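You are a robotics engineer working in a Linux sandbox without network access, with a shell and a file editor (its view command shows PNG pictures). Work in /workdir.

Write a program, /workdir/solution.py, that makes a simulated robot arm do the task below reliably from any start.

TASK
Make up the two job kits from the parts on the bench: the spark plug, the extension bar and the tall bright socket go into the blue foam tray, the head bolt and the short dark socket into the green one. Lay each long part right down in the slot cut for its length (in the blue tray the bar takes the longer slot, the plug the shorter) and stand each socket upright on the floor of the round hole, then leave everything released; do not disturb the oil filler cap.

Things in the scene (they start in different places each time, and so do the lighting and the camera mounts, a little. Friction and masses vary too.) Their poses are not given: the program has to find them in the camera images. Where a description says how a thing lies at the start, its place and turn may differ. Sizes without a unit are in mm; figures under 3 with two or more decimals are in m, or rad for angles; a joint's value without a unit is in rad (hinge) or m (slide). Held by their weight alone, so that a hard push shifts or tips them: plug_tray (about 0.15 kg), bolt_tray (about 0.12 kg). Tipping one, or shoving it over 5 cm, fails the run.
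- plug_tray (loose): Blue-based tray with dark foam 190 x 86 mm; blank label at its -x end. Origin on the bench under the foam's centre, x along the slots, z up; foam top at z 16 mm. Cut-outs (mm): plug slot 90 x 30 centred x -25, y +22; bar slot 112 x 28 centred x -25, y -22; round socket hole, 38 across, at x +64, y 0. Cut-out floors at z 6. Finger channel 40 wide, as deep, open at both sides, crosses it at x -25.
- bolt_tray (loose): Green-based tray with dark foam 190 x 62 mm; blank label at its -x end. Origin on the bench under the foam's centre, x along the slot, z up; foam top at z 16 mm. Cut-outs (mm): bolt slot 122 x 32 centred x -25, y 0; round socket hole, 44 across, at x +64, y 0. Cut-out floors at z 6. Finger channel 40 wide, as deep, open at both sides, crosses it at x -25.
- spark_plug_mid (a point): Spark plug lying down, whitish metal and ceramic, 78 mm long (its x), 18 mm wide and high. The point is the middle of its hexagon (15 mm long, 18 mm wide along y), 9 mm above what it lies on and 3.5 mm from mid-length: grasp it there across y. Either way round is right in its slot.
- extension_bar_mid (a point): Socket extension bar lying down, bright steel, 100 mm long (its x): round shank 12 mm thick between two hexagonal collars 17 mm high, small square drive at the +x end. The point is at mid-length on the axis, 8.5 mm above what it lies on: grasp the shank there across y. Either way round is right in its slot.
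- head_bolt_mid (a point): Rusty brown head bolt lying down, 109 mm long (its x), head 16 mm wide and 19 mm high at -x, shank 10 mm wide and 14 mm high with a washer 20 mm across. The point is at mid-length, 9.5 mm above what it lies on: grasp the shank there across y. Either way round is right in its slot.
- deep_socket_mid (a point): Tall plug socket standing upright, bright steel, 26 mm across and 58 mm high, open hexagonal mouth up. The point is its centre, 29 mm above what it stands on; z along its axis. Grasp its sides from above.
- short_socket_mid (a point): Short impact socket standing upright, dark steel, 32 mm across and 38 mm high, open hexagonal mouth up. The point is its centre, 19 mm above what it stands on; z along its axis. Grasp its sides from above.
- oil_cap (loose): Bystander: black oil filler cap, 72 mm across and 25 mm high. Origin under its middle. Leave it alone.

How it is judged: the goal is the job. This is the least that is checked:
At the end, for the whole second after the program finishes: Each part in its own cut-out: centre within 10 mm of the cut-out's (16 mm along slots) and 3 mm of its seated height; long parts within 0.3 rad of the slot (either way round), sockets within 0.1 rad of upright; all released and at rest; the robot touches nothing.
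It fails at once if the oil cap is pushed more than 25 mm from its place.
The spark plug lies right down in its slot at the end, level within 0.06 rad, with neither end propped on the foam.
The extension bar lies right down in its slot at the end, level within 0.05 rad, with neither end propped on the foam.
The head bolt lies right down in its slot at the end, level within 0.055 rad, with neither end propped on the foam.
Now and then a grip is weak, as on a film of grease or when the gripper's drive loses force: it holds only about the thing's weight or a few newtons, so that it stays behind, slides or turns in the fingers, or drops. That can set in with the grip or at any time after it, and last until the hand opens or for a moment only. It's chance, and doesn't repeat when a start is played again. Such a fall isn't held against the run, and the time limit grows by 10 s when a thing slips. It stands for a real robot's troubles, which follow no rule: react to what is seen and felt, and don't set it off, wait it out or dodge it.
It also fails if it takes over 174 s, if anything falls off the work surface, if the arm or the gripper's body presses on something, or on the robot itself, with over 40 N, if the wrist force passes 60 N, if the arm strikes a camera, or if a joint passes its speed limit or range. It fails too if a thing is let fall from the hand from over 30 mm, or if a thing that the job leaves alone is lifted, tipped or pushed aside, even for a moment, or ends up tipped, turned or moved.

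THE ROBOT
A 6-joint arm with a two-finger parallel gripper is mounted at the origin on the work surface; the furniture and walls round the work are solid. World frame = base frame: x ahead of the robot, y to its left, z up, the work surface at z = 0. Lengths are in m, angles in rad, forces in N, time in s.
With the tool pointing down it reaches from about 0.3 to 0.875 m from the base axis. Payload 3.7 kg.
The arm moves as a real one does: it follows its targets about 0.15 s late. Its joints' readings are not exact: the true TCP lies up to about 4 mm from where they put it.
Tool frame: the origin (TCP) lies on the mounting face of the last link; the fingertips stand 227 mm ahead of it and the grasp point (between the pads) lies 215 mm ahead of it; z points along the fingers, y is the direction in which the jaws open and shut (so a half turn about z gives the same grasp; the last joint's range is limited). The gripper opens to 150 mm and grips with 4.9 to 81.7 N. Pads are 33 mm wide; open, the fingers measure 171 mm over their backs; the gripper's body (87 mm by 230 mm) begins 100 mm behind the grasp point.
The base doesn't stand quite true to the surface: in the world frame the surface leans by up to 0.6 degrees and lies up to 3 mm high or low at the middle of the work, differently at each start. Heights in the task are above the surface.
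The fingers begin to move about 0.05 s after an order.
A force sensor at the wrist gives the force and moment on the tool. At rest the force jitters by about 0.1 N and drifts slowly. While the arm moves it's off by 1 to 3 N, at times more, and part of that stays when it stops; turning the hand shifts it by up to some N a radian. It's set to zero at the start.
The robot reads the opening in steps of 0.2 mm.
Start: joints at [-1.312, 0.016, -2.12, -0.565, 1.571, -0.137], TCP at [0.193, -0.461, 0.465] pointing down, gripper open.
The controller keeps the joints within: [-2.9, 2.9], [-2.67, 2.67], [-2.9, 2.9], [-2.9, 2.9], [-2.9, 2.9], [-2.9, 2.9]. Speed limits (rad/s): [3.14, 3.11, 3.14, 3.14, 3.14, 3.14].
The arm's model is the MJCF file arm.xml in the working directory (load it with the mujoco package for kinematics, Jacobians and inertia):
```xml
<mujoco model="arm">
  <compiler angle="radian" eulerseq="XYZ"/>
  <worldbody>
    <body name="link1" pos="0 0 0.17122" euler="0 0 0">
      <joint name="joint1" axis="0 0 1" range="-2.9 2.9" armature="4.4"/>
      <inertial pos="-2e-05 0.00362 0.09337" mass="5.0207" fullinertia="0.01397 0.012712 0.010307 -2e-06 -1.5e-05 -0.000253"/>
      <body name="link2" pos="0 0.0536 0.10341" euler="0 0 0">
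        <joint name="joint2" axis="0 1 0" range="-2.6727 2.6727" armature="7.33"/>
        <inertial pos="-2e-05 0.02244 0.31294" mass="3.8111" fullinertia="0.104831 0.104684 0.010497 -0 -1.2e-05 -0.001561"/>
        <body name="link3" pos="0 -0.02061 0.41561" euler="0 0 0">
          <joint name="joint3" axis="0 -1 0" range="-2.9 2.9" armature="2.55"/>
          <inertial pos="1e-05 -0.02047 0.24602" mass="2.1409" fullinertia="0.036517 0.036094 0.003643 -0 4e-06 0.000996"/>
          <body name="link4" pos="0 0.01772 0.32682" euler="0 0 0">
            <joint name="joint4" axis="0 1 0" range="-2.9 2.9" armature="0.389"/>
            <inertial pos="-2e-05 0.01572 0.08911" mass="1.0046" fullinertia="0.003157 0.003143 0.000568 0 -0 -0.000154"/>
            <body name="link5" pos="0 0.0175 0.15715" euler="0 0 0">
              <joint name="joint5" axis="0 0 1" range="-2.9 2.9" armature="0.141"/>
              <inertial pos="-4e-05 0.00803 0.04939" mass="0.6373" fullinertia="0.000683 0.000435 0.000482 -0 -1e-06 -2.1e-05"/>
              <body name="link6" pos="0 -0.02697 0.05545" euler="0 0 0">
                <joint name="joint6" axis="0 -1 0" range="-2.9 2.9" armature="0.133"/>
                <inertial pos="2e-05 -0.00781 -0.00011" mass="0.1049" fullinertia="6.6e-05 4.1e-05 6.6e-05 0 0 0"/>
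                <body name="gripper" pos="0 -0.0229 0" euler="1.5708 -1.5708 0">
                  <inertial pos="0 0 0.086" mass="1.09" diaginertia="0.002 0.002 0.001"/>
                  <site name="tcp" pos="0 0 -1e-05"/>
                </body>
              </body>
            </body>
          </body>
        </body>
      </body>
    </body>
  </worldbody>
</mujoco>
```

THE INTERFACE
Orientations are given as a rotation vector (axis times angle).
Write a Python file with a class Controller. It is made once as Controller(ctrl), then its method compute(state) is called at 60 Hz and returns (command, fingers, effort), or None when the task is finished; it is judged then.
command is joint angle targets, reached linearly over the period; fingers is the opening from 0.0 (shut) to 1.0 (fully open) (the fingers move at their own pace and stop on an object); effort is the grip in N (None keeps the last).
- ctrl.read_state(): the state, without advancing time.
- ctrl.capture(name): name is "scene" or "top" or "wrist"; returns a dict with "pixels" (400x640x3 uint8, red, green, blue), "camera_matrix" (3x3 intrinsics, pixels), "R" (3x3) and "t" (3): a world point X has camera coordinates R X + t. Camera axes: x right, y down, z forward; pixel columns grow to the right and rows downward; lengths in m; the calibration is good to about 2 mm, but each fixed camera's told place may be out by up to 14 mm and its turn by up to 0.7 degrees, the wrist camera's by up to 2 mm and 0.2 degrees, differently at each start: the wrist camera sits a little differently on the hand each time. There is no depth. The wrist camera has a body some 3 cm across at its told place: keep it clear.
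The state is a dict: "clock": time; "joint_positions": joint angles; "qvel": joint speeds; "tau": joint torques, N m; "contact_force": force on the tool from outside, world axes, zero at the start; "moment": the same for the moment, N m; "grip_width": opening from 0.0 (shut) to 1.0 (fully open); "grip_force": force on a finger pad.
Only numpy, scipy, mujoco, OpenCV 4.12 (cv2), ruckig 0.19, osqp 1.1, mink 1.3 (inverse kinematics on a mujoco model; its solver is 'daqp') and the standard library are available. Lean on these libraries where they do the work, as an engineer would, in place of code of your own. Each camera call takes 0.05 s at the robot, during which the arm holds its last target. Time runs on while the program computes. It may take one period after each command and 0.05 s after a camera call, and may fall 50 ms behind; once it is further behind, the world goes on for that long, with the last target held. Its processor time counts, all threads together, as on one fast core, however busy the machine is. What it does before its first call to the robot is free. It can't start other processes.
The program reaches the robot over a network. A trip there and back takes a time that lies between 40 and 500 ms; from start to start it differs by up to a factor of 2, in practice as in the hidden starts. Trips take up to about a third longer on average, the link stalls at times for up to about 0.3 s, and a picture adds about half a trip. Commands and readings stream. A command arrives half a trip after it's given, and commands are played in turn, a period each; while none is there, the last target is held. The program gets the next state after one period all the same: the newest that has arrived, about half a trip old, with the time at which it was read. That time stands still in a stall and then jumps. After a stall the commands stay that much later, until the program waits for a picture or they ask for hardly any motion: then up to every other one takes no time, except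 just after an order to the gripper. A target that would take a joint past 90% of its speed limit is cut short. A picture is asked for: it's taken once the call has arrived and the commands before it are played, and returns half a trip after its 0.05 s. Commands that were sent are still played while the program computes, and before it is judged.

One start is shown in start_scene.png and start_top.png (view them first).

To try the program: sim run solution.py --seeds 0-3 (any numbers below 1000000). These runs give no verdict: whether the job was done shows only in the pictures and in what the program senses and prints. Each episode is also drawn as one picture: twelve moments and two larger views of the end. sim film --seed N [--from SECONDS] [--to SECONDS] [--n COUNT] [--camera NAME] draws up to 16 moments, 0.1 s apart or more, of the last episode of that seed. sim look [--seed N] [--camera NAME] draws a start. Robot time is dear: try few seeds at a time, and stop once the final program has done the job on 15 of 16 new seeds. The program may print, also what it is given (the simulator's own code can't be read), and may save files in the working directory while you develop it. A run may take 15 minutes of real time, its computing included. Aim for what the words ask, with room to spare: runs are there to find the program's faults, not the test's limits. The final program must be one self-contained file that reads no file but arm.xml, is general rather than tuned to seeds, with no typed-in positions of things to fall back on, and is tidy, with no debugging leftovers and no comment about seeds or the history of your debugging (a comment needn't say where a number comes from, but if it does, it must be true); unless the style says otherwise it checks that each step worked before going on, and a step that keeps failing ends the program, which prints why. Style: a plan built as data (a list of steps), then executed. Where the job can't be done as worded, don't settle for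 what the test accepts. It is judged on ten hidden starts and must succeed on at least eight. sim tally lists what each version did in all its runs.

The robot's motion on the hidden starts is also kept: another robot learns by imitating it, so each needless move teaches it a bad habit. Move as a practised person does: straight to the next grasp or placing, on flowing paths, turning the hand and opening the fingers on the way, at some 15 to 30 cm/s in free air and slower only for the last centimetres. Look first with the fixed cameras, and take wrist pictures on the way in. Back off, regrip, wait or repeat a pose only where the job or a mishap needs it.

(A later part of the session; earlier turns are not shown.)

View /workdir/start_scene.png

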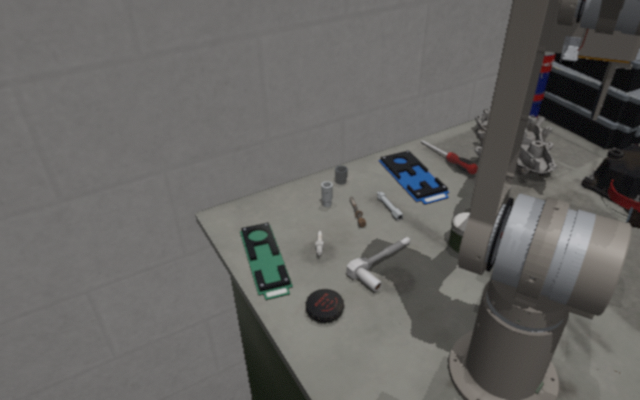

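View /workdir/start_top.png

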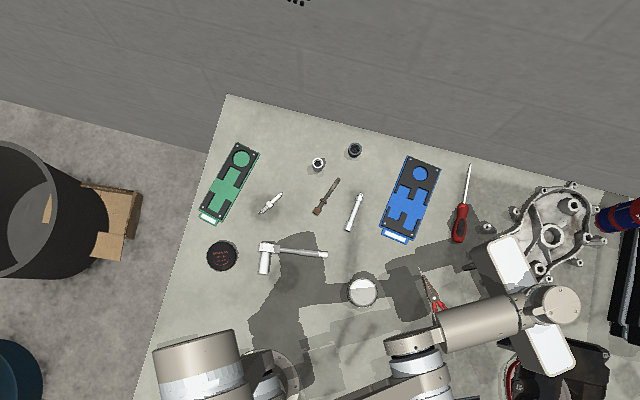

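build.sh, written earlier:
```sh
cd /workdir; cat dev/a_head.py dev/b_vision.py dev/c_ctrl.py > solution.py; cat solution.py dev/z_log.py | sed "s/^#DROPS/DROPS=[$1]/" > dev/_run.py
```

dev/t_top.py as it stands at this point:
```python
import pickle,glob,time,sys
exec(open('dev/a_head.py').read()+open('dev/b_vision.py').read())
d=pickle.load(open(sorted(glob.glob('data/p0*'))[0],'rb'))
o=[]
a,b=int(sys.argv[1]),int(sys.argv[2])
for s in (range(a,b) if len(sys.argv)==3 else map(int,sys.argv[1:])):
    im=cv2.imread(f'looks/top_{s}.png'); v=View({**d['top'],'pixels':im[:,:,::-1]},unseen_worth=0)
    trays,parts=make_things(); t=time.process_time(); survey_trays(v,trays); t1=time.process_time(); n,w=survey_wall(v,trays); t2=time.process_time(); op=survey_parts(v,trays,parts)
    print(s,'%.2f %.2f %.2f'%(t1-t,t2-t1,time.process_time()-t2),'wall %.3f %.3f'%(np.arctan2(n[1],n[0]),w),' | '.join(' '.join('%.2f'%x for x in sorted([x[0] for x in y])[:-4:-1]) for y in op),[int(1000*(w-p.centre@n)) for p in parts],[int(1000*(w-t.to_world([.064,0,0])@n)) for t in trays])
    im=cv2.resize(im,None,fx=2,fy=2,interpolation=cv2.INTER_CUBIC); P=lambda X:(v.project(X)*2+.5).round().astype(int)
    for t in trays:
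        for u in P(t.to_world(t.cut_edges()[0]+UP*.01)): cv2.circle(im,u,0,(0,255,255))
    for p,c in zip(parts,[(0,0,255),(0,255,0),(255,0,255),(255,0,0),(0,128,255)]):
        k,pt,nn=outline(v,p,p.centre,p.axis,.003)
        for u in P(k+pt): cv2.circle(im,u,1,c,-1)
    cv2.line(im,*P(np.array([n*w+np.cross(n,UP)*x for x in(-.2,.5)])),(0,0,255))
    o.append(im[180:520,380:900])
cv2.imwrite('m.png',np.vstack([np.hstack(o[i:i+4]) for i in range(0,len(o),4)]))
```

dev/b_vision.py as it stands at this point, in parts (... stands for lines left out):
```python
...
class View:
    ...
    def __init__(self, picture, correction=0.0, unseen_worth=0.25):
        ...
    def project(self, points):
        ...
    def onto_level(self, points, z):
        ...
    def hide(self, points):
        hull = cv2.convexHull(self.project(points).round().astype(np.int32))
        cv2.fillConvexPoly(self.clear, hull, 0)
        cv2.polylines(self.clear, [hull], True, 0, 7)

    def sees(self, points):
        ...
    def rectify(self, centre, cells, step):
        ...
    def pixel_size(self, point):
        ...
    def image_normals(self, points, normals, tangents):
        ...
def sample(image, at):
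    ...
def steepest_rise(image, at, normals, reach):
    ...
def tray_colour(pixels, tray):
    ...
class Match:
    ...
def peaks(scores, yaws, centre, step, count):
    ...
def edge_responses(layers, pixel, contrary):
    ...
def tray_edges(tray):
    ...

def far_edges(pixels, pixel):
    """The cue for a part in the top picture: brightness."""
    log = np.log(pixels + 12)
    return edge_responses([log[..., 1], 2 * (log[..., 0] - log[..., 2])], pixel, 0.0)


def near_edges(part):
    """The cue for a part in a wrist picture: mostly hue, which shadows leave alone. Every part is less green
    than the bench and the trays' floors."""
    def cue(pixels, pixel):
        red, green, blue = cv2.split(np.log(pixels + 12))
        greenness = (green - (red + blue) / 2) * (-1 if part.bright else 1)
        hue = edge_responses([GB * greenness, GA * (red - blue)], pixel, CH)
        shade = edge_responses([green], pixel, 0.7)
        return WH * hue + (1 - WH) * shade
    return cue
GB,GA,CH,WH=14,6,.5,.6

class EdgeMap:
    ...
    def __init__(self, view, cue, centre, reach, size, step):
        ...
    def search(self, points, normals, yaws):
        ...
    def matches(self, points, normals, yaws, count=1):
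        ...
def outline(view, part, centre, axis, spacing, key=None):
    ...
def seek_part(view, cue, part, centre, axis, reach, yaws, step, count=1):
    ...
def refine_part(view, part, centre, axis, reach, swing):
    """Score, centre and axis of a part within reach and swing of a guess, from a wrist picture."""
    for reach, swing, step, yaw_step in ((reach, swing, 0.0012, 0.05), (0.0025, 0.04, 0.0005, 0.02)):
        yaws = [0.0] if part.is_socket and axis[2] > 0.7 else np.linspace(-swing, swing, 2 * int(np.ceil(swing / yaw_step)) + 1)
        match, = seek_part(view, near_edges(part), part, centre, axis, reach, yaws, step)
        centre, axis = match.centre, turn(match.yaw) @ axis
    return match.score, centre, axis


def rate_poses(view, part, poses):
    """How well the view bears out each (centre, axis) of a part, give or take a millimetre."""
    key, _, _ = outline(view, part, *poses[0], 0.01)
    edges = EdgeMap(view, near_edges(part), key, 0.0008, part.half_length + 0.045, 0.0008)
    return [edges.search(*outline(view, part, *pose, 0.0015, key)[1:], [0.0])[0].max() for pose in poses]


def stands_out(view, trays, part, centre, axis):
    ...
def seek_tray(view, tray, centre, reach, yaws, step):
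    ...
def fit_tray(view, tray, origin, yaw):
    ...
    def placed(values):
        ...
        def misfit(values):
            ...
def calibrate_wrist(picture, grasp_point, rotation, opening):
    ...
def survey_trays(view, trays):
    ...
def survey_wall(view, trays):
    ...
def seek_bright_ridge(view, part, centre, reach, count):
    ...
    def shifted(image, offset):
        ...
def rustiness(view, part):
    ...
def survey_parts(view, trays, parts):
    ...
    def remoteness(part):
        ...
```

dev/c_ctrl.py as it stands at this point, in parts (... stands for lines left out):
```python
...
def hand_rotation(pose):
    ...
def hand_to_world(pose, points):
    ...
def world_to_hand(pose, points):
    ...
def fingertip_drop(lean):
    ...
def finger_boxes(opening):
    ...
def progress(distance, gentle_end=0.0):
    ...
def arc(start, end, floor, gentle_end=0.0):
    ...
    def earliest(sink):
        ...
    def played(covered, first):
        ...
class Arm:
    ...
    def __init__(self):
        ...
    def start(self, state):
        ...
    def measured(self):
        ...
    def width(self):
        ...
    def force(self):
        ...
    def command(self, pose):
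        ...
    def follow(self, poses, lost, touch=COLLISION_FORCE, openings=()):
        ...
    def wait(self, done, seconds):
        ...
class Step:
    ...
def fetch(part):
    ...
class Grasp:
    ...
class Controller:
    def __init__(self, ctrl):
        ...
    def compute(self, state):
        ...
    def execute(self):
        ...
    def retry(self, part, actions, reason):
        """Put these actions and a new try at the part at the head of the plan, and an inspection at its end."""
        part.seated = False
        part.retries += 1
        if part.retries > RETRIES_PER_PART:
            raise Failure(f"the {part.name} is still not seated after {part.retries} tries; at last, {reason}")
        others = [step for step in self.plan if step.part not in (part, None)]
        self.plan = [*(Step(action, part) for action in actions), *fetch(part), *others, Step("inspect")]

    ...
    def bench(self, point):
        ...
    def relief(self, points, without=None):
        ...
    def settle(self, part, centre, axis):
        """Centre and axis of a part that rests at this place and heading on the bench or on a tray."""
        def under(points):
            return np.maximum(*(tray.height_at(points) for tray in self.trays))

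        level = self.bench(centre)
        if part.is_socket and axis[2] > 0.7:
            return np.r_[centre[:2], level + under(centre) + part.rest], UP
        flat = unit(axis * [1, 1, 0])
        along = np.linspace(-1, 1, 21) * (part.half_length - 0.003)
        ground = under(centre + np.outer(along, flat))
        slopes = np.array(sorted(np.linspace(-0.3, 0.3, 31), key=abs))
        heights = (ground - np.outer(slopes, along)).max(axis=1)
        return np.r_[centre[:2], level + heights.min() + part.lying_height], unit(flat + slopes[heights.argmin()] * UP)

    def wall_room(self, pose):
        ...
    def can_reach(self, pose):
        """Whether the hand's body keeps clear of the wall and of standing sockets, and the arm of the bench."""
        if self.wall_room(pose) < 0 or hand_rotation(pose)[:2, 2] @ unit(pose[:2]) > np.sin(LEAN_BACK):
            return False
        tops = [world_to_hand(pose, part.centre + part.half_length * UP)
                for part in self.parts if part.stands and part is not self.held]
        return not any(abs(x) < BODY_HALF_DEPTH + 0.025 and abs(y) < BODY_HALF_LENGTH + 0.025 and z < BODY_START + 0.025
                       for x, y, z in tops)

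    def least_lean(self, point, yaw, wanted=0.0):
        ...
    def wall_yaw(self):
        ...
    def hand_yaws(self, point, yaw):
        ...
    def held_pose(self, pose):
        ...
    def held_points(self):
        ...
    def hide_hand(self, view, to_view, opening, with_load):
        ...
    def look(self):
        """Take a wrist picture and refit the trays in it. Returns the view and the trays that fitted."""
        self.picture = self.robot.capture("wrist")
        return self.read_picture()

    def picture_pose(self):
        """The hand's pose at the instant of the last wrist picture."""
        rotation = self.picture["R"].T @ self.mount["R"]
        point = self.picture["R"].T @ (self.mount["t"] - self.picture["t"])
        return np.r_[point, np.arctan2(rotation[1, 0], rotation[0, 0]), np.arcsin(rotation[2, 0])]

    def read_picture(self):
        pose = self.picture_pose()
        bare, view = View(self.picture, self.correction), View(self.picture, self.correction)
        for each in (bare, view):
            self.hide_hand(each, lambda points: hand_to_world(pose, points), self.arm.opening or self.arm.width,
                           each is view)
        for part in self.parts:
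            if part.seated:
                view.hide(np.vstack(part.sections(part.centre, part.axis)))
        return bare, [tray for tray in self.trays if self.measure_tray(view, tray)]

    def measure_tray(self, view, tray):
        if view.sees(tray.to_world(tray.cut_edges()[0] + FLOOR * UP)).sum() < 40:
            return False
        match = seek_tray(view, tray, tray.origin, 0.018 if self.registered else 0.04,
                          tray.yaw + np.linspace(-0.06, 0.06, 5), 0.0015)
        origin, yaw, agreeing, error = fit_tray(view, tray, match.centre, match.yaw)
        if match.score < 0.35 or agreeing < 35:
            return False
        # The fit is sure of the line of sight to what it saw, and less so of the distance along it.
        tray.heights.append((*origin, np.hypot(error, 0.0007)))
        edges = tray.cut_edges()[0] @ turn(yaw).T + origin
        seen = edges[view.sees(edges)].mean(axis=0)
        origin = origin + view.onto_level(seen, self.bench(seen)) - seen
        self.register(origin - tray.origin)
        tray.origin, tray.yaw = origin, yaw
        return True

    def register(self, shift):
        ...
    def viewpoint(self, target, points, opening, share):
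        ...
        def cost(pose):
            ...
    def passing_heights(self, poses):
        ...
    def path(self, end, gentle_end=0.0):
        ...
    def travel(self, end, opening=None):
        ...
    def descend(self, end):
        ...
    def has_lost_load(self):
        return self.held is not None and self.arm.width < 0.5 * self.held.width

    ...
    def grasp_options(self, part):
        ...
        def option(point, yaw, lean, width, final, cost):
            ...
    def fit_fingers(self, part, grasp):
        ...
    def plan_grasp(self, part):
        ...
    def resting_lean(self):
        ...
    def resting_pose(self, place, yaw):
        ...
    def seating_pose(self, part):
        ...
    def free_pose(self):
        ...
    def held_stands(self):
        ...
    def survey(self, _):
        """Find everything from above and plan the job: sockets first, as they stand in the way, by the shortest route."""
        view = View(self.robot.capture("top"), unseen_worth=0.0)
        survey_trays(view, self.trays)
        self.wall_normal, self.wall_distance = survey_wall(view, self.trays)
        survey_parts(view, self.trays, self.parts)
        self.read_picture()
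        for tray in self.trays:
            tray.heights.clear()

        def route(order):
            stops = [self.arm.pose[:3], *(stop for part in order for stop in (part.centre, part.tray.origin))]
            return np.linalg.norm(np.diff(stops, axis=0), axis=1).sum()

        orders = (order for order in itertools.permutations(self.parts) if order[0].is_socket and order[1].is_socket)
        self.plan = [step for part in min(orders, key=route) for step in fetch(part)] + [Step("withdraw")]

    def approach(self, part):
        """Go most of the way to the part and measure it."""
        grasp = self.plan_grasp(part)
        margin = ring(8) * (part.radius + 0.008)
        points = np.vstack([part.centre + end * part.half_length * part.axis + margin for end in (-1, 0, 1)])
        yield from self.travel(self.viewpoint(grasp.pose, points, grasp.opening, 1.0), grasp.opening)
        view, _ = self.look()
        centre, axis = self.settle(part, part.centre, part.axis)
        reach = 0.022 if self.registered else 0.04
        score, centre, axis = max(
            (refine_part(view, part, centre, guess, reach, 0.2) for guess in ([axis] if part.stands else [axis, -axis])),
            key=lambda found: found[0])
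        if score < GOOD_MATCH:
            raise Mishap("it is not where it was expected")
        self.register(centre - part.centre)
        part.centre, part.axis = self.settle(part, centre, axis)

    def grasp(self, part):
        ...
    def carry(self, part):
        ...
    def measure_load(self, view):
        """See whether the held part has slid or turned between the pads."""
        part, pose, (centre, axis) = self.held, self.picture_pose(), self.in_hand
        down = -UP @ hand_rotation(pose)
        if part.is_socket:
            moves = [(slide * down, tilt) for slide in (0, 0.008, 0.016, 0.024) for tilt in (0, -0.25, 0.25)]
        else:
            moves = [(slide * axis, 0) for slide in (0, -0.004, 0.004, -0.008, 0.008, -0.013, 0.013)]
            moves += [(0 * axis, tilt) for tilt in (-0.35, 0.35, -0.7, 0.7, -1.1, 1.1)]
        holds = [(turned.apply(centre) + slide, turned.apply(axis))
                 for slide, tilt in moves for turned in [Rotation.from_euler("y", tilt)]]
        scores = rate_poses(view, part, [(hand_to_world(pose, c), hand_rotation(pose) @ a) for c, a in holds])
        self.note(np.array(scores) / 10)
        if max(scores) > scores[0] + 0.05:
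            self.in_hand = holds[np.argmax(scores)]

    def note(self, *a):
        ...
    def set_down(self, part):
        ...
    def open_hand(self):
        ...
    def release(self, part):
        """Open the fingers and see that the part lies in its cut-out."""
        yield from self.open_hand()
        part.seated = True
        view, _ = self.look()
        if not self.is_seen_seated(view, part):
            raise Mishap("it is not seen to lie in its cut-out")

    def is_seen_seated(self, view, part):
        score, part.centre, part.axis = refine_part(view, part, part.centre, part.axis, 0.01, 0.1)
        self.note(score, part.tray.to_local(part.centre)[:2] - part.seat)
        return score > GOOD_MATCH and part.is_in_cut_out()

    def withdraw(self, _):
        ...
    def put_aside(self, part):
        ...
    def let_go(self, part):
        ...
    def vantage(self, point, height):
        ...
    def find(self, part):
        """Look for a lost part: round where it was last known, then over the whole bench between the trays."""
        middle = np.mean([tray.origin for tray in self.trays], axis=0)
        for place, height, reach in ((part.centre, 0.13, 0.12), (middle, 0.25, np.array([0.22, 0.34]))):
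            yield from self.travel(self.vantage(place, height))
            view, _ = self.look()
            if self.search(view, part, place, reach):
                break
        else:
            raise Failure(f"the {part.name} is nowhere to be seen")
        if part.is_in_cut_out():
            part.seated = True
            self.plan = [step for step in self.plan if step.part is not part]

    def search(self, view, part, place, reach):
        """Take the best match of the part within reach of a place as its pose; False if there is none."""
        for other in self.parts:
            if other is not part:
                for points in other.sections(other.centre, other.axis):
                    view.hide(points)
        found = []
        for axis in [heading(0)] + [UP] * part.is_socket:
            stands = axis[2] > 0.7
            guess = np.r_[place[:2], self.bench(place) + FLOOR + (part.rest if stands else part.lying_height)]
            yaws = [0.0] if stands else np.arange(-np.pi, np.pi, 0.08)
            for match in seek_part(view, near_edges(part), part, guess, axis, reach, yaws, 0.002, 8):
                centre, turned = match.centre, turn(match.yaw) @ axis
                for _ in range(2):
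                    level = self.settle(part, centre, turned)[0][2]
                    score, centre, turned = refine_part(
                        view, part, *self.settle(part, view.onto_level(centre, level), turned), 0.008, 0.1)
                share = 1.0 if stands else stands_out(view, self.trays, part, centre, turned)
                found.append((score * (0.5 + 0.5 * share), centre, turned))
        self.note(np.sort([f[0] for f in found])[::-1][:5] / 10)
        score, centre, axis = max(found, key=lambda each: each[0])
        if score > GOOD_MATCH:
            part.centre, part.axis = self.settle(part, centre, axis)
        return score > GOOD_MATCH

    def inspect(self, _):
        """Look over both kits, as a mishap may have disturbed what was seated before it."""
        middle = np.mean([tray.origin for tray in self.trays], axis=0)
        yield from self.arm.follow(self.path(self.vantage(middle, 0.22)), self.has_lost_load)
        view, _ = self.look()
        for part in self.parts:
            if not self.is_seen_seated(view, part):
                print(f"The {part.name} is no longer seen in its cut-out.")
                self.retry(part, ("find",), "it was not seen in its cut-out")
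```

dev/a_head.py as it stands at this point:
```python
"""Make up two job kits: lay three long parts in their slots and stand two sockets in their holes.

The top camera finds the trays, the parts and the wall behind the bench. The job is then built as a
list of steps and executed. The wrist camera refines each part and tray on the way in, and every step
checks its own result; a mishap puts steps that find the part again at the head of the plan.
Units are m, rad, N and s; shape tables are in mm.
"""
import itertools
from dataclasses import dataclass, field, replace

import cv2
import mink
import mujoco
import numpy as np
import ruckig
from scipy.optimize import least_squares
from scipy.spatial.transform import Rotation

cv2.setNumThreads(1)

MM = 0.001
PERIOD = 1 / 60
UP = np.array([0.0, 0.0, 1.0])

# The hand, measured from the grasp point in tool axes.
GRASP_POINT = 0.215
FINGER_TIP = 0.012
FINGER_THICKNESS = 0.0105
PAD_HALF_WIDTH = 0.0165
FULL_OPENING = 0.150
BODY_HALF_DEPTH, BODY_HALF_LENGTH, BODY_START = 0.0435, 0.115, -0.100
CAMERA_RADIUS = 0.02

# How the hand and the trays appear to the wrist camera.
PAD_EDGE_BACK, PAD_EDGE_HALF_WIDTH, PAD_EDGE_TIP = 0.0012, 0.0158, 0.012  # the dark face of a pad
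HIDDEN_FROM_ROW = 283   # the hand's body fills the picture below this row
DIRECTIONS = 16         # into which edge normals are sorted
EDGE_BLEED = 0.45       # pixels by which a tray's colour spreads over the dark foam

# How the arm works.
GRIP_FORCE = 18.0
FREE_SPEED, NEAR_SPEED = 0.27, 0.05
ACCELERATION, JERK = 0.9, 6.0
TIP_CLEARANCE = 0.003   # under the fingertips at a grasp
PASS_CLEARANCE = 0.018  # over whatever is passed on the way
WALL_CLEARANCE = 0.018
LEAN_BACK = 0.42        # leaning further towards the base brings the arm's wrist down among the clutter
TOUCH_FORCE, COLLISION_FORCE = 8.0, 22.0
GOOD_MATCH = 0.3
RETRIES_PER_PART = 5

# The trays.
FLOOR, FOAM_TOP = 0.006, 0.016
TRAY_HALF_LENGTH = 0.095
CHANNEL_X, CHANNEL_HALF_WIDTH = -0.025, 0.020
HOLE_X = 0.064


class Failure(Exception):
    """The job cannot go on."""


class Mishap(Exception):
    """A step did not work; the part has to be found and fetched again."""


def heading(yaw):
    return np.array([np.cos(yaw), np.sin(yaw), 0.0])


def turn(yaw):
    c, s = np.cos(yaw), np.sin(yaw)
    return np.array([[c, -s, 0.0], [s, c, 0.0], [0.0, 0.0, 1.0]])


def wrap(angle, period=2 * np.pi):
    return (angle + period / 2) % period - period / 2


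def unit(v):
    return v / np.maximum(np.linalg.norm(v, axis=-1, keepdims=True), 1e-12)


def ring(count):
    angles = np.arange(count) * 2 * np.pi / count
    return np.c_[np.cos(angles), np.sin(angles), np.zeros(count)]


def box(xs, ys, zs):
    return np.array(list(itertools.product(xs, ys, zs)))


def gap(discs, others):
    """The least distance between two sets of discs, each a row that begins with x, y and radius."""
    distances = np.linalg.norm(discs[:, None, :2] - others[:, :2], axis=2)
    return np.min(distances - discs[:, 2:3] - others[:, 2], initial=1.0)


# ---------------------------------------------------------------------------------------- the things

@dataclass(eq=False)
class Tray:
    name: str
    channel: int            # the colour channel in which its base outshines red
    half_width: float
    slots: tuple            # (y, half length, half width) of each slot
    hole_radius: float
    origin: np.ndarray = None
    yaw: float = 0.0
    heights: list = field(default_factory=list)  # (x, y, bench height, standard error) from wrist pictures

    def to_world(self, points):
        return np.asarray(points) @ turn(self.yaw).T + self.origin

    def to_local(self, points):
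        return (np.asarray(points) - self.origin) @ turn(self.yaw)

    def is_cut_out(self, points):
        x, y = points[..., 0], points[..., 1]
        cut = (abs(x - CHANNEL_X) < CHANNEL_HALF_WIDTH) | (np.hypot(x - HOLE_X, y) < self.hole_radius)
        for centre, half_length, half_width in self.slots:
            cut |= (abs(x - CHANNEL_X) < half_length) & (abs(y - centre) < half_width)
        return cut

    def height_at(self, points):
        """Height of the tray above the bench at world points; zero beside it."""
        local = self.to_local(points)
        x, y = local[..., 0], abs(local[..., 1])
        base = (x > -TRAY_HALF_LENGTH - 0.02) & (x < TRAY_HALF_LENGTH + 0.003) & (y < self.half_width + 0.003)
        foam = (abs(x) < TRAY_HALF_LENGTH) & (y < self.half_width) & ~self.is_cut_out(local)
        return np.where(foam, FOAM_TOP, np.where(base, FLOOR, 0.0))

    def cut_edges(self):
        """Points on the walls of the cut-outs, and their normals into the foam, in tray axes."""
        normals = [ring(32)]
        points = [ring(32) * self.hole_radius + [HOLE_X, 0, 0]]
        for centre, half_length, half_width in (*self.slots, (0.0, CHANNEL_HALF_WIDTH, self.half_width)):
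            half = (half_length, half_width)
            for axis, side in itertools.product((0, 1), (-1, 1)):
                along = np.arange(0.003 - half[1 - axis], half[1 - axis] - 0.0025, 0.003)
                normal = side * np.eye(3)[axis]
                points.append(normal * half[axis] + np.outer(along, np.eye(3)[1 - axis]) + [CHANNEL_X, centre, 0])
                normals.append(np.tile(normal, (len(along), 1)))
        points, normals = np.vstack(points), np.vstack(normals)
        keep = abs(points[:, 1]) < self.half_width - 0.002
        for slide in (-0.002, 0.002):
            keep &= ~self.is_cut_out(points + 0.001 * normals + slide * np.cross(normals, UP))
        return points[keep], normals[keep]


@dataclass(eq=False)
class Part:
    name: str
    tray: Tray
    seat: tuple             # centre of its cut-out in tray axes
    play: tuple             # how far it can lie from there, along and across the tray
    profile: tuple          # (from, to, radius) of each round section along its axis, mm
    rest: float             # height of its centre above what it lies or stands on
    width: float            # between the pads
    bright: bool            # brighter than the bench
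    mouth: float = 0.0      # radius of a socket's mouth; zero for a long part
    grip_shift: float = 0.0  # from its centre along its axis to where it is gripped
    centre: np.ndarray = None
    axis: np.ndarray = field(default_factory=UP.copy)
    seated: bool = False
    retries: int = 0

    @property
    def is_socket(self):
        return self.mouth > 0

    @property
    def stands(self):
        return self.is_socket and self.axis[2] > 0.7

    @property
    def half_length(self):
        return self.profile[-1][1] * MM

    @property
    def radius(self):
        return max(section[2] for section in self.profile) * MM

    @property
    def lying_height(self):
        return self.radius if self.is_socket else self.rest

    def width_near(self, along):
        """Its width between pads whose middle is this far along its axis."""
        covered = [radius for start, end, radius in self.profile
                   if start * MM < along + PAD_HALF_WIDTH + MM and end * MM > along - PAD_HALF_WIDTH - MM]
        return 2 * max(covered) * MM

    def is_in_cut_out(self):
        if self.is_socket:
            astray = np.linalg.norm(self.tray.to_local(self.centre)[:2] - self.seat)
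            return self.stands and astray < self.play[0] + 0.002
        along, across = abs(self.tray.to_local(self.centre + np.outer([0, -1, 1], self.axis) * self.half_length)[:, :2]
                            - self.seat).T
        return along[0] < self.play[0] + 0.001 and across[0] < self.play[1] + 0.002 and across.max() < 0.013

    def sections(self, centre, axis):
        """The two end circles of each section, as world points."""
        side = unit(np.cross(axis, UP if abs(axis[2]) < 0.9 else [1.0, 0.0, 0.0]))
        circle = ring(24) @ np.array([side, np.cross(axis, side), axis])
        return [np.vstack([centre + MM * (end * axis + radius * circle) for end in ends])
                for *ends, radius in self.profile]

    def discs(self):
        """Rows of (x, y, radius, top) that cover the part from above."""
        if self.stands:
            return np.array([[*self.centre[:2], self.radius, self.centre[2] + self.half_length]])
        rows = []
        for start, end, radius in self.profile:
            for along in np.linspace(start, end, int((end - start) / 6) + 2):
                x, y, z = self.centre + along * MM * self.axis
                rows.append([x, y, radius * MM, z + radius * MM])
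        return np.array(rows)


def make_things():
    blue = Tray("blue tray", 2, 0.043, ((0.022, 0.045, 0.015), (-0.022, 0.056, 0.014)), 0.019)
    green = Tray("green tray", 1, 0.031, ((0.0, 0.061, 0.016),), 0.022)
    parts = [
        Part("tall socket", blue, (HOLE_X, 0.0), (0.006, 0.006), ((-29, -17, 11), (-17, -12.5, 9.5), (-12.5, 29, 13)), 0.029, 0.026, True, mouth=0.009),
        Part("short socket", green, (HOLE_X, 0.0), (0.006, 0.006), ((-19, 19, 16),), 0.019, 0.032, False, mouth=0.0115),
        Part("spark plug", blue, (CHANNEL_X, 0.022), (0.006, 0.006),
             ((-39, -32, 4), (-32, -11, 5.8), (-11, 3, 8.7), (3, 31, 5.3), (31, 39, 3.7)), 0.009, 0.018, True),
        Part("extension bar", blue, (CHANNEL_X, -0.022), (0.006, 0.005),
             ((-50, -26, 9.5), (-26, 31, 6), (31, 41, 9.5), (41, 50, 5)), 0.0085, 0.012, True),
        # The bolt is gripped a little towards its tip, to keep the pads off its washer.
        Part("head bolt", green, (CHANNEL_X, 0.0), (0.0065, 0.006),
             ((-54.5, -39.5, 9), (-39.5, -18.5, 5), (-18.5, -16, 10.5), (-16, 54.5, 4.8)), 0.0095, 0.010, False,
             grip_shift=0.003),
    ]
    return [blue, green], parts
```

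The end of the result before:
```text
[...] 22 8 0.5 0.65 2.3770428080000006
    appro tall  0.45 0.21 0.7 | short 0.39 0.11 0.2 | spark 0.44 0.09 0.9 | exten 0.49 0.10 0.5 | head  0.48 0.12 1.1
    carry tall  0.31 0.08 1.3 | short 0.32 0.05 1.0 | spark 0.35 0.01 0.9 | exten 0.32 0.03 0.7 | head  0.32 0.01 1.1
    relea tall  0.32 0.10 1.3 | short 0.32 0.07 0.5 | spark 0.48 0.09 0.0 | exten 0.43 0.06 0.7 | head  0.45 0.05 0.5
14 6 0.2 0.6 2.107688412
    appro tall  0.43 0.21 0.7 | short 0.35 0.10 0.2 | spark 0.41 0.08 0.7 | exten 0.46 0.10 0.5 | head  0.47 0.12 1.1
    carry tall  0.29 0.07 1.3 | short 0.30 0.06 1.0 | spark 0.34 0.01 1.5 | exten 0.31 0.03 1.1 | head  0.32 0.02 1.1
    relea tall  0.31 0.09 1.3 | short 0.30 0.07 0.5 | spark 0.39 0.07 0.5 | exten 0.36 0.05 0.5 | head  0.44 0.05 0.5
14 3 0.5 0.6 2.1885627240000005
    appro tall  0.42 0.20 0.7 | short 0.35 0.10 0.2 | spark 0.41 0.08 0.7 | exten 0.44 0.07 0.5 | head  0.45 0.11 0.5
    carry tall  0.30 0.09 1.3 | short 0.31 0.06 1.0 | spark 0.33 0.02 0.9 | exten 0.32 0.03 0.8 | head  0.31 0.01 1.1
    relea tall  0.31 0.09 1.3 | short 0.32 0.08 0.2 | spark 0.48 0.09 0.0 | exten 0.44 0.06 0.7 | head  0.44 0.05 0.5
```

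```bash
cd /workdir; python - <<'E'
s=open('dev/b_vision.py').read()
s=s.replace('''def near_edges(part):
    """The cue for a part in a wrist picture: mostly hue, which shadows leave alone. Every part is less green
    than the bench and the trays' floors."""
''','''def near_edges(part, axis):
    """The cue for a part in a wrist picture: hue, which shadows leave alone, and brightness, which shows a
    standing socket's mouth. Every part is less green than the bench and the trays' floors."""
    share = 0.25 if part.is_socket and axis[2] > 0.7 else 0.62

''').replace("[GB * greenness, GA * (red - blue)], pixel, CH)","[16 * greenness, 6 * (red - blue)], pixel, 0.5)").replace("""        shade = edge_responses([green], pixel, 0.7)
        return WH * hue + (1 - WH) * shade
    return cue
GB,GA,CH,WH=14,6,.5,.6
""","""        return share * hue + (1 - share) * edge_responses([green], pixel, 0.7)

    return cue
""").replace("near_edges(part), part","near_edges(part, axis), part").replace("near_edges(part), key","near_edges(part, poses[0][1]), key").replace("True, 0, 7)","True, 0, 5)")
open('dev/b_vision.py','w').write(s)
s=open('dev/c_ctrl.py').read()
s=s.replace("near_edges(part), part","near_edges(part, axis), part").replace("scores[0] + 0.05","scores[0] + 0.02")
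open('dev/c_ctrl.py','w').write(s)
E
sh dev/build.sh "('carry','tall socket',.7,14),('carry','short socket',.7,14)"; sim run dev/_run.py --seeds 32
```

```text
seed 32: ran (46.63 s, 1.57 s of it while the program computed)
  peaks (forces smoothed over 0.04 s; joint_speed as a share of its limit): {'wrist_N': 12.82, 'joint_speed': 0.5}
  printed:
    At 6.0 s, carry of the tall socket: it slipped from the fingers.
      7.2 find tall socket [51.35 28.02 27.95 26.16 25.42]
      18.8 carry tall socket [41.96 24.19 21.85 21.31 17.86 28.16 24.36 16.51 25.01 15.95 16.55 28.73]
      20.4 release tall socket 0.5116 [ 0.25 -1.83]
      25.3 carry short socket [14.26 13.28 14.21 14.6  15.95 13.24 15.16 16.17 13.14 16.33 16.32 14.31]
    At 25.8 s, set_down of the short socket: it slipped from the fingers.
      26.6 find short socket [44.65 29.63 28.49 27.06 26.38]
    At 40.4 s, approach of the short socket: it is not where it was expected.
      41.8 find short socket [32.51 27.93 26.27 25.3  25.  ]
    At 43.1 s, approach of the short socket: it is not where it was expected.
      44.0 find short socket [30.91 27.98 27.36 27.36 26.26]
    At 45.1 s, approach of the short socket: it is not where it was expected.
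    Stopped: the short socket is still not seated after 6 tries; at last, it is not where it was expected.
    data/r_226424656.pkl
seed 32 drawn, picture: /workdir/pics/film_16_32.png
1 run
```

```bash
cd /workdir; python dev/show.py; cp m.png a.png; sim film --seed 32 --from 8 --to 16 --n 16
```

View /workdir/a.png

View /workdir/pics/part_2_32.png

```text
picture: /workdir/pics/part_2_32.png
```

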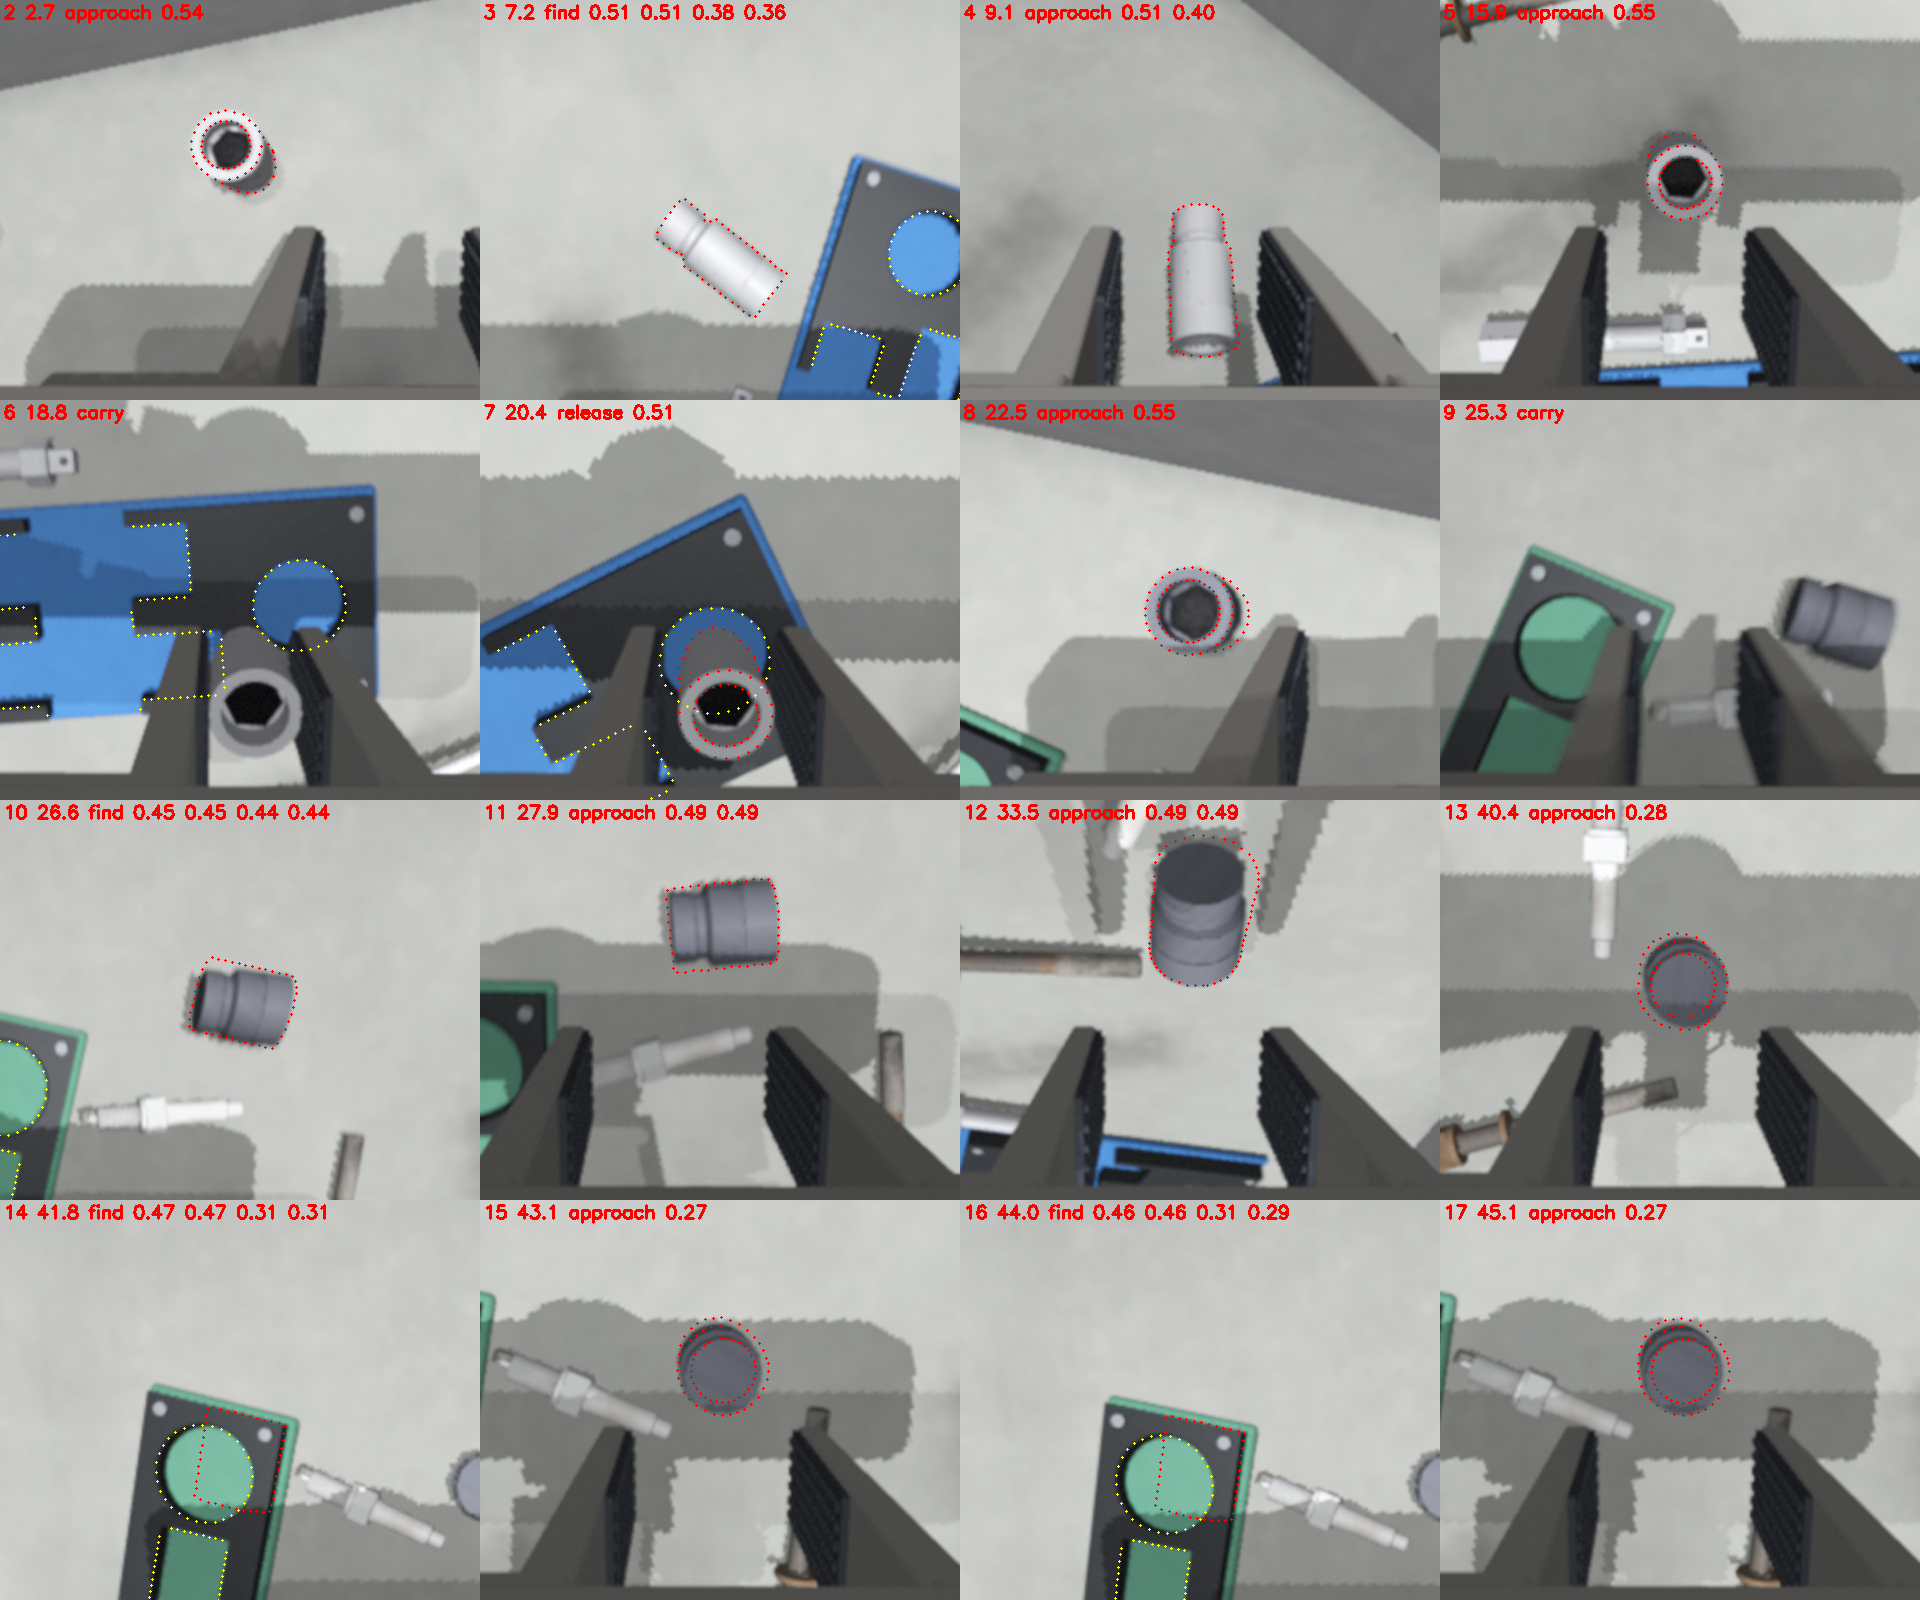

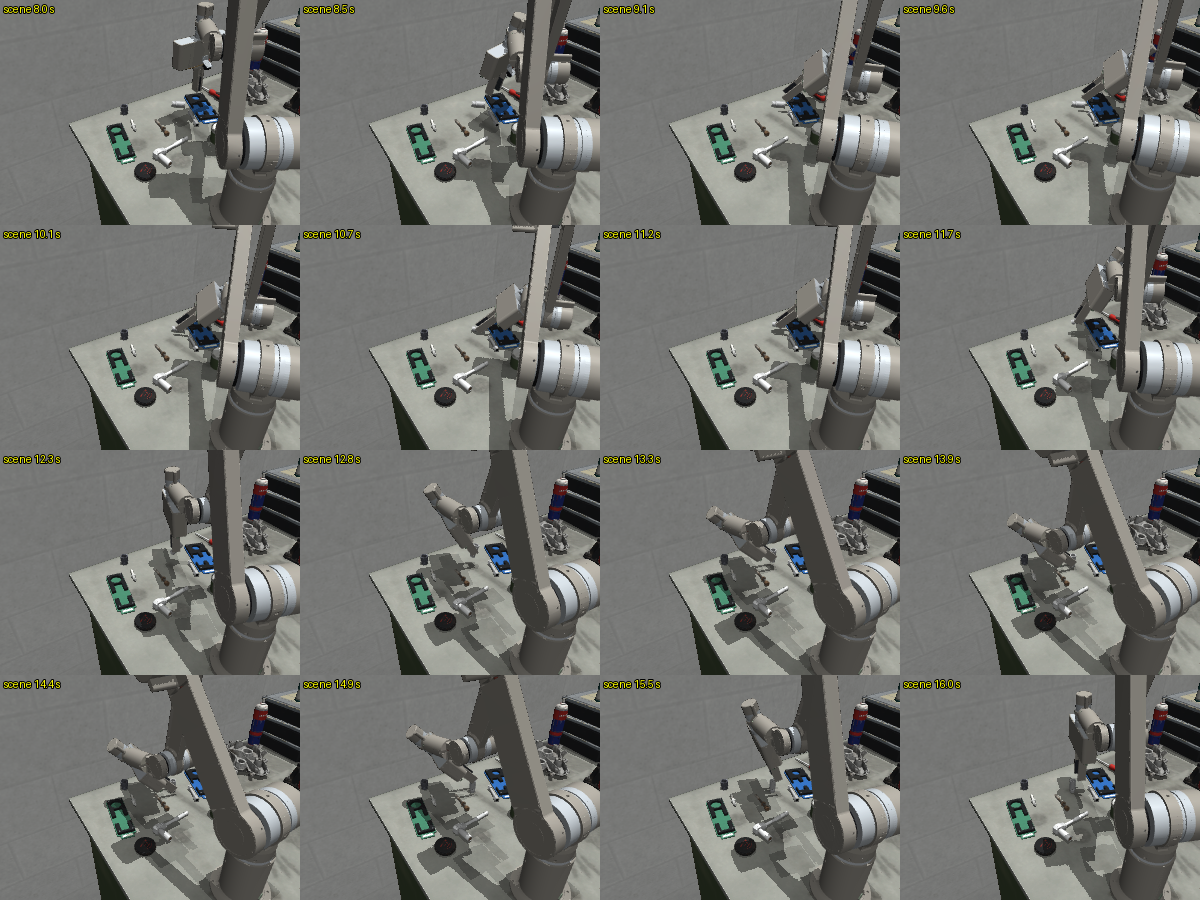

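```bash
cd /workdir; python - <<'E'
import pickle
exec(open('solution.py').read())
d=pickle.load(open('data/r_226424656.pkl','rb')); v=View(d['pics'][11],d['corr'])
_,n,(sc,m,e),_,_=[x for x in d['fits'] if x[0]==11][0]
f=np.cross(UP,e); r=.0001
H=v.K@np.c_[v.R@e*r,-v.R@f*r,v.R@(m-e*.045+f*.025)+v.t]
im=cv2.warpPerspective(d['pics'][11]['pixels'][:,:,::-1],H,(900,500),flags=cv2.INTER_CUBIC|cv2.WARP_INVERSE_MAP)
for x in range(50,900,100): cv2.line(im,(x,0),(x,30),(0,0,255)); cv2.putText(im,str((x-450)//10),(x,45),0,.5,(0,0,255))
cv2.imwrite('m3.png',im); print((v.eye-m)@e,(v.eye-m)@f)
for st,p,op,cur,ct in d['log']:
    if st['contact_force'][2]>5: print(st['clock'],cur,st['contact_force'])
print([(round(st['clock'],1),cur[0],round(ct,3)) for st,p,op,cur,ct in d['log'] if ct>.016])
E
```

View /workdir/m3.png

```text
0.026901237322795757 -0.023221180457062337
20.2583 ('release', 'tall socket') [-0.20307957  3.64040145  7.42145746]
20.275 ('release', 'tall socket') [1.05690539 2.69200309 8.61954749]
31.475 ('put_aside', 'short socket') [1.45900687 0.04795625 7.77076276]
31.4917 ('put_aside', 'short socket') [ 2.44358599 -0.1957242   9.69487449]
31.5083 ('put_aside', 'short socket') [ 2.90418372 -0.31782809 11.10697727]
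31.525 ('put_aside', 'short socket') [ 3.91321527 -0.34321023 11.93735114]
31.5333 ('put_aside', 'short socket') [ 4.24648963 -0.20344075 12.47497429]
31.5583 ('put_aside', 'short socket') [ 5.11452339 -0.67964131 12.76126569]
31.575 ('put_aside', 'short socket') [ 5.70212976 -0.99782491 12.49396066]
31.5917 ('put_aside', 'short socket') [ 5.86688975 -1.23220845 12.73549286]
38.4333 ('put_aside', 'short socket') [-0.46157427  1.11078445  8.17749368]
38.45 ('put_aside', 'short socket') [-1.11226901  1.16081213 11.11315555]
38.4667 ('put_aside', 'short socket') [-0.96661219  1.29381487  9.91007594]
38.4833 ('put_aside', 'short socket') [-0.72442599  1.64457309  9.69874988]
38.5 ('put_aside', 'short socket') [-1.22220285  1.94602902 10.68341928]
38.5083 ('put_aside', 'short socket') [-1.18592923  2.17423404 10.78015117]
38.5333 ('put_aside', 'short socket') [-0.77393135  2.38268901  9.65672371]
[(0.1, 'approach', 0.568), (2.7, 'grasp', 0.027), (7.2, 'approach', 0.265), (9.1, 'grasp', 0.037), (10.6, 'put_aside', 0.062), (18.8, 'set_down', 0.03), (20.4, 'approach', 0.027), (25.3, 'set_down', 0.022), (26.6, 'approach', 0.233), (27.9, 'grasp', 0.028), (29.7, 'put_aside', 0.06), (33.5, 'grasp', 0.032), (35.1, 'put_aside', 0.063), (40.4, 'find', 0.02), (41.8, 'approach', 0.258), (43.1, 'find', 0.025), (44.0, 'approach', 0.269), (45.1, 'approach', 0.019)]
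```

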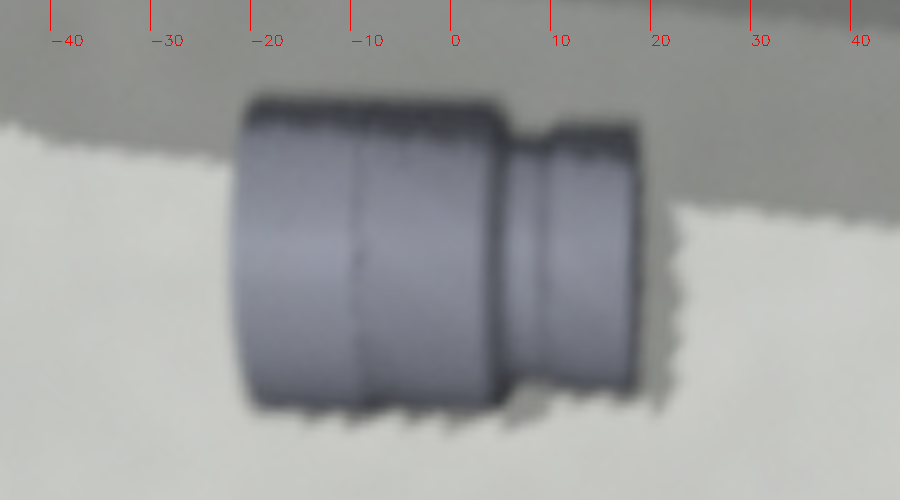

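```bash
cd /workdir; python - <<'E'
s=open('dev/a_head.py').read()
s=s.replace('''        Part("tall socket", blue, (HOLE_X, 0.0), (0.006, 0.006), ((-29, -17, 11), (-17, -12.5, 9.5), (-12.5, 29, 13)), 0.029, 0.026, True, mouth=0.009),
        Part("short socket", green, (HOLE_X, 0.0), (0.006, 0.006), ((-19, 19, 16),), 0.019, 0.032, False, mouth=0.0115),
''','''        Part("tall socket", blue, (HOLE_X, 0.0), (0.007, 0.007),
             ((-29, -17, 11), (-17, -12.5, 9.5), (-12.5, 29, 13)), 0.029, 0.026, True, mouth=0.009),
        Part("short socket", green, (HOLE_X, 0.0), (0.007, 0.007),
             ((-19, -10.5, 13.5), (-10.5, -6, 12.3), (-6, 19, 16)), 0.019, 0.032, False, mouth=0.0115),
''')
s=s.replace("LEAN_BACK = 0.42        # leaning further towards the base brings the arm's wrist down among the clutter\n","MOST_LEAN = 0.42        # away from the wall\nWRIST_HEIGHT = 0.16     # the least height of joint 4, which passes over the clutter\nEMPTY_WIDTH = 0.004     # fingers closer than this hold nothing\n")
s=s.replace("CAMERA_RADIUS = 0.02\n","CAMERA_RADIUS = 0.02\nJOINT6_BACK, JOINT4_BACK = 0.238, 0.213  # from the grasp point to joint 6, and from there to joint 4\n")
open('dev/a_head.py','w').write(s)
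s=open('dev/c_ctrl.py').read()
s=s.replace('''and of standing sockets, and the arm of the bench."""
        if self.wall_room(pose) < 0 or hand_rotation(pose)[:2, 2] @ unit(pose[:2]) > np.sin(LEAN_BACK):
            return False
''','''and of standing sockets, and the arm of the clutter."""
        fingers = hand_rotation(pose)[:, 2]
        joint6 = pose[:3] - JOINT6_BACK * fingers
        joint4_height = joint6[2] - JOINT4_BACK * np.sin(np.arctan2(fingers[:2] @ unit(joint6[:2]), -fingers[2]))
        if self.wall_room(pose) < 0 or joint4_height < WRIST_HEIGHT:
            return False
        first, second = (tray.origin for tray in self.trays)
        if abs(pose[4]) > 0.6 and not -0.1 < (joint6 - first) @ (second - first) / np.sum((second - first) ** 2) < 1.1:
            return False
''').replace("LEAN_BACK","MOST_LEAN")
s=s.replace("self.arm.width < 0.5 * self.held.width","self.arm.width < EMPTY_WIDTH")
s=s.replace("""        def under(points):
            return np.maximum(*(tray.height_at(points) for tray in self.trays))

""","").replace("level + under(centre) + part.rest","level + self.relief(centre[None], part)[0] + part.rest").replace("ground = under(centre + np.outer(along, flat))","ground = self.relief(centre + np.outer(along, flat), part)").replace("on the bench or on a tray.","on whatever is under it.")
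s=s.replace('''of the plan, and an inspection at its end."""''','''of the plan."""''').replace('''        others = [step for step in self.plan if step.part not in (part, None)]
        self.plan = [*(Step(action, part) for action in actions), *fetch(part), *others, Step("inspect")]''','''        others = [step for step in self.plan if step.part is not part]
        self.plan = [*(Step(action, part) for action in actions), *fetch(part), *others]''')
s=s[:s.index("\n    def inspect")]
s=s.replace('''        if part.is_in_cut_out():
            part.seated = True
            self.plan = [step for step in self.plan if step.part is not part]
''','''        for other in self.parts:
            if other is not part and min(gap(other.discs(), discs) for discs in (lost_at, part.discs())) < 0.06:
                self.check_neighbour(other)
        part.centre, part.axis = self.settle(part, part.centre, part.axis)
        if part.is_in_cut_out():
            part.seated = True
            self.plan = [step for step in self.plan if step.part is not part]

    def check_neighbour(self, part):
        """Follow a part that a falling one may have knocked, if the last picture shows its place."""
        view = self.wrist_view(with_load=False)
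        if not view.sees(part.centre + np.outer([-1, 0, 1], part.axis) * part.half_length).all():
            return
        score, _, _ = refine_part(view, part, part.centre, part.axis, 0.003 if part.seated else 0.008, 0.1)
        if score < GOOD_MATCH + 0.1 and self.search(view, part, part.centre, 0.07):
            if part.seated and not part.is_in_cut_out():
                print(f"The {part.name} was knocked out of its cut-out.")
                self.retry(part, (), "it was knocked out of its cut-out")
''')
s=s.replace('''        middle = np.mean([tray.origin for tray in self.trays], axis=0)
        for place, height''','''        middle, lost_at = np.mean([tray.origin for tray in self.trays], axis=0), part.discs()
        for place, height''')
a=s.index("    def read_picture"); b=s.index("    def measure_tray")
s=s[:a]+'''    def wrist_view(self, with_load):
        """The last wrist picture with the hand masked out, and what it holds too if with_load."""
        view, pose = View(self.picture, self.correction), self.picture_pose()
        self.hide_hand(view, lambda points: hand_to_world(pose, points), self.arm.opening or self.arm.width, with_load)
        return view

    def measure_trays(self):
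        view = self.wrist_view(with_load=True)
        for part in self.parts:
            if part.seated:
                view.hide(np.vstack(part.sections(part.centre, part.axis)))
        return [tray for tray in self.trays if self.measure_tray(view, tray)]

'''+s[b:]
s=s.replace("        return self.read_picture()","        return self.wrist_view(with_load=False), self.measure_trays()").replace("self.read_picture()","self.measure_trays()")
s=s.replace('''        view, _ = self.look()
        if not self.is_seen_seated(view, part):
            raise Mishap("it is not seen to lie in its cut-out")

    def is_seen_seated(self, view, part):
        score,''','''        view, _ = self.look()
        score,''').replace("        return score > GOOD_MATCH and part.is_in_cut_out()\n",'''        if score < GOOD_MATCH or not part.is_in_cut_out():
            raise Mishap("it is not seen to lie in its cut-out")
''')
open('dev/c_ctrl.py','w').write(s)
E
sh dev/build.sh "('carry','short socket',.65,12),('carry','head bolt',1.0,10),('set_down','extension bar',.25,10)"; sim run dev/_run.py --seeds 32,75
```

```text
seed 32: ran (36.69 s, 1.23 s of it while the program computed)
  peaks (forces smoothed over 0.04 s; joint_speed as a share of its limit): {'wrist_N': 5.65, 'joint_speed': 0.53}
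  printed:
      5.8 carry tall socket [36.91 23.2  21.75 33.55 23.65 20.57 33.31 21.53 25.11 32.91 23.29 25.93]
      7.6 release tall socket 0.4444 [-1.28 -0.23]
      12.6 carry short socket [20.39 19.91 19.66 20.05 19.82 19.63 19.45 19.3  19.47 19.07 19.54 19.14]
    At 13.0 s, set_down of the short socket: it slipped from the fingers.
      14.1 find short socket [56.13 28.89 28.02 26.53 26.19]
      14.1 find short socket [36.31 32.08 20.44 20.43 17.17]
    Stopped: the short socket is still not seated after 6 tries; at last, it could not be grasped in a way that seats it.
    data/r_226551201.pkl
seed 75: ran (64.52 s, 2.33 s of it while the program computed)
  peaks (forces smoothed over 0.04 s; joint_speed as a share of its limit): {'wrist_N': 2.8, 'joint_speed': 0.78}
  printed:
      6.0 carry tall socket [47.97 19.35 25.71 45.02 26.42 23.27 34.21 34.56 22.36 35.74 33.94 22.46]
      7.5 release tall socket 0.5256 [ 0.22 -0.45]
    At 12.0 s, carry of the short socket: it slipped from the fingers.
      13.0 find short socket [59.75 28.79 28.1  27.82 27.14]
      29.0 carry short socket [36.82 32.62 24.8  32.89 34.18 25.55 31.51 32.52 24.75 34.21 31.11 23.62]
      30.7 release short socket 0.5175 [-0.46 -0.19]
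      35.6 carry spark plug [43.8  34.05 37.42 31.01 33.21 27.25 27.93 37.77 41.87 31.58 29.02 26.31 18.09]
      37.0 release spark plug 0.6178 [-0.54  0.23]
    At 41.5 s, carry of the head bolt: it slipped from the fingers.
      42.4 find head bolt [35.04 31.55 29.06 27.21 24.7 ]
    At 46.2 s, grasp of the head bolt: the fingers closed to 0 mm.
      47.1 find head bolt [32.7  32.61 29.91 22.96 22.71]
    At 50.5 s, grasp of the head bolt: the fingers closed to 0 mm.
      51.4 find head bolt [32.17 31.19 27.68 27.66 26.53]
    At 54.7 s, grasp of the head bolt: the fingers closed to 0 mm.
      55.5 find head bolt [32.52 30.01 28.38 27.89 24.21]
    At 58.9 s, grasp of the head bolt: the fingers closed to 0 mm.
      59.7 find head bolt [32.09 31.91 26.91 26.42 24.09]
    At 63.1 s, grasp of the head bolt: the fingers closed to 0 mm.
    Stopped: the head bolt is still not seated after 6 tries; at last, the fingers closed to 0 mm.
    data/r_226570753.pkl
seed 32 drawn, picture: /workdir/pics/film_18_32.png
seed 75 drawn, picture: /workdir/pics/film_18_75.png
2 run
```

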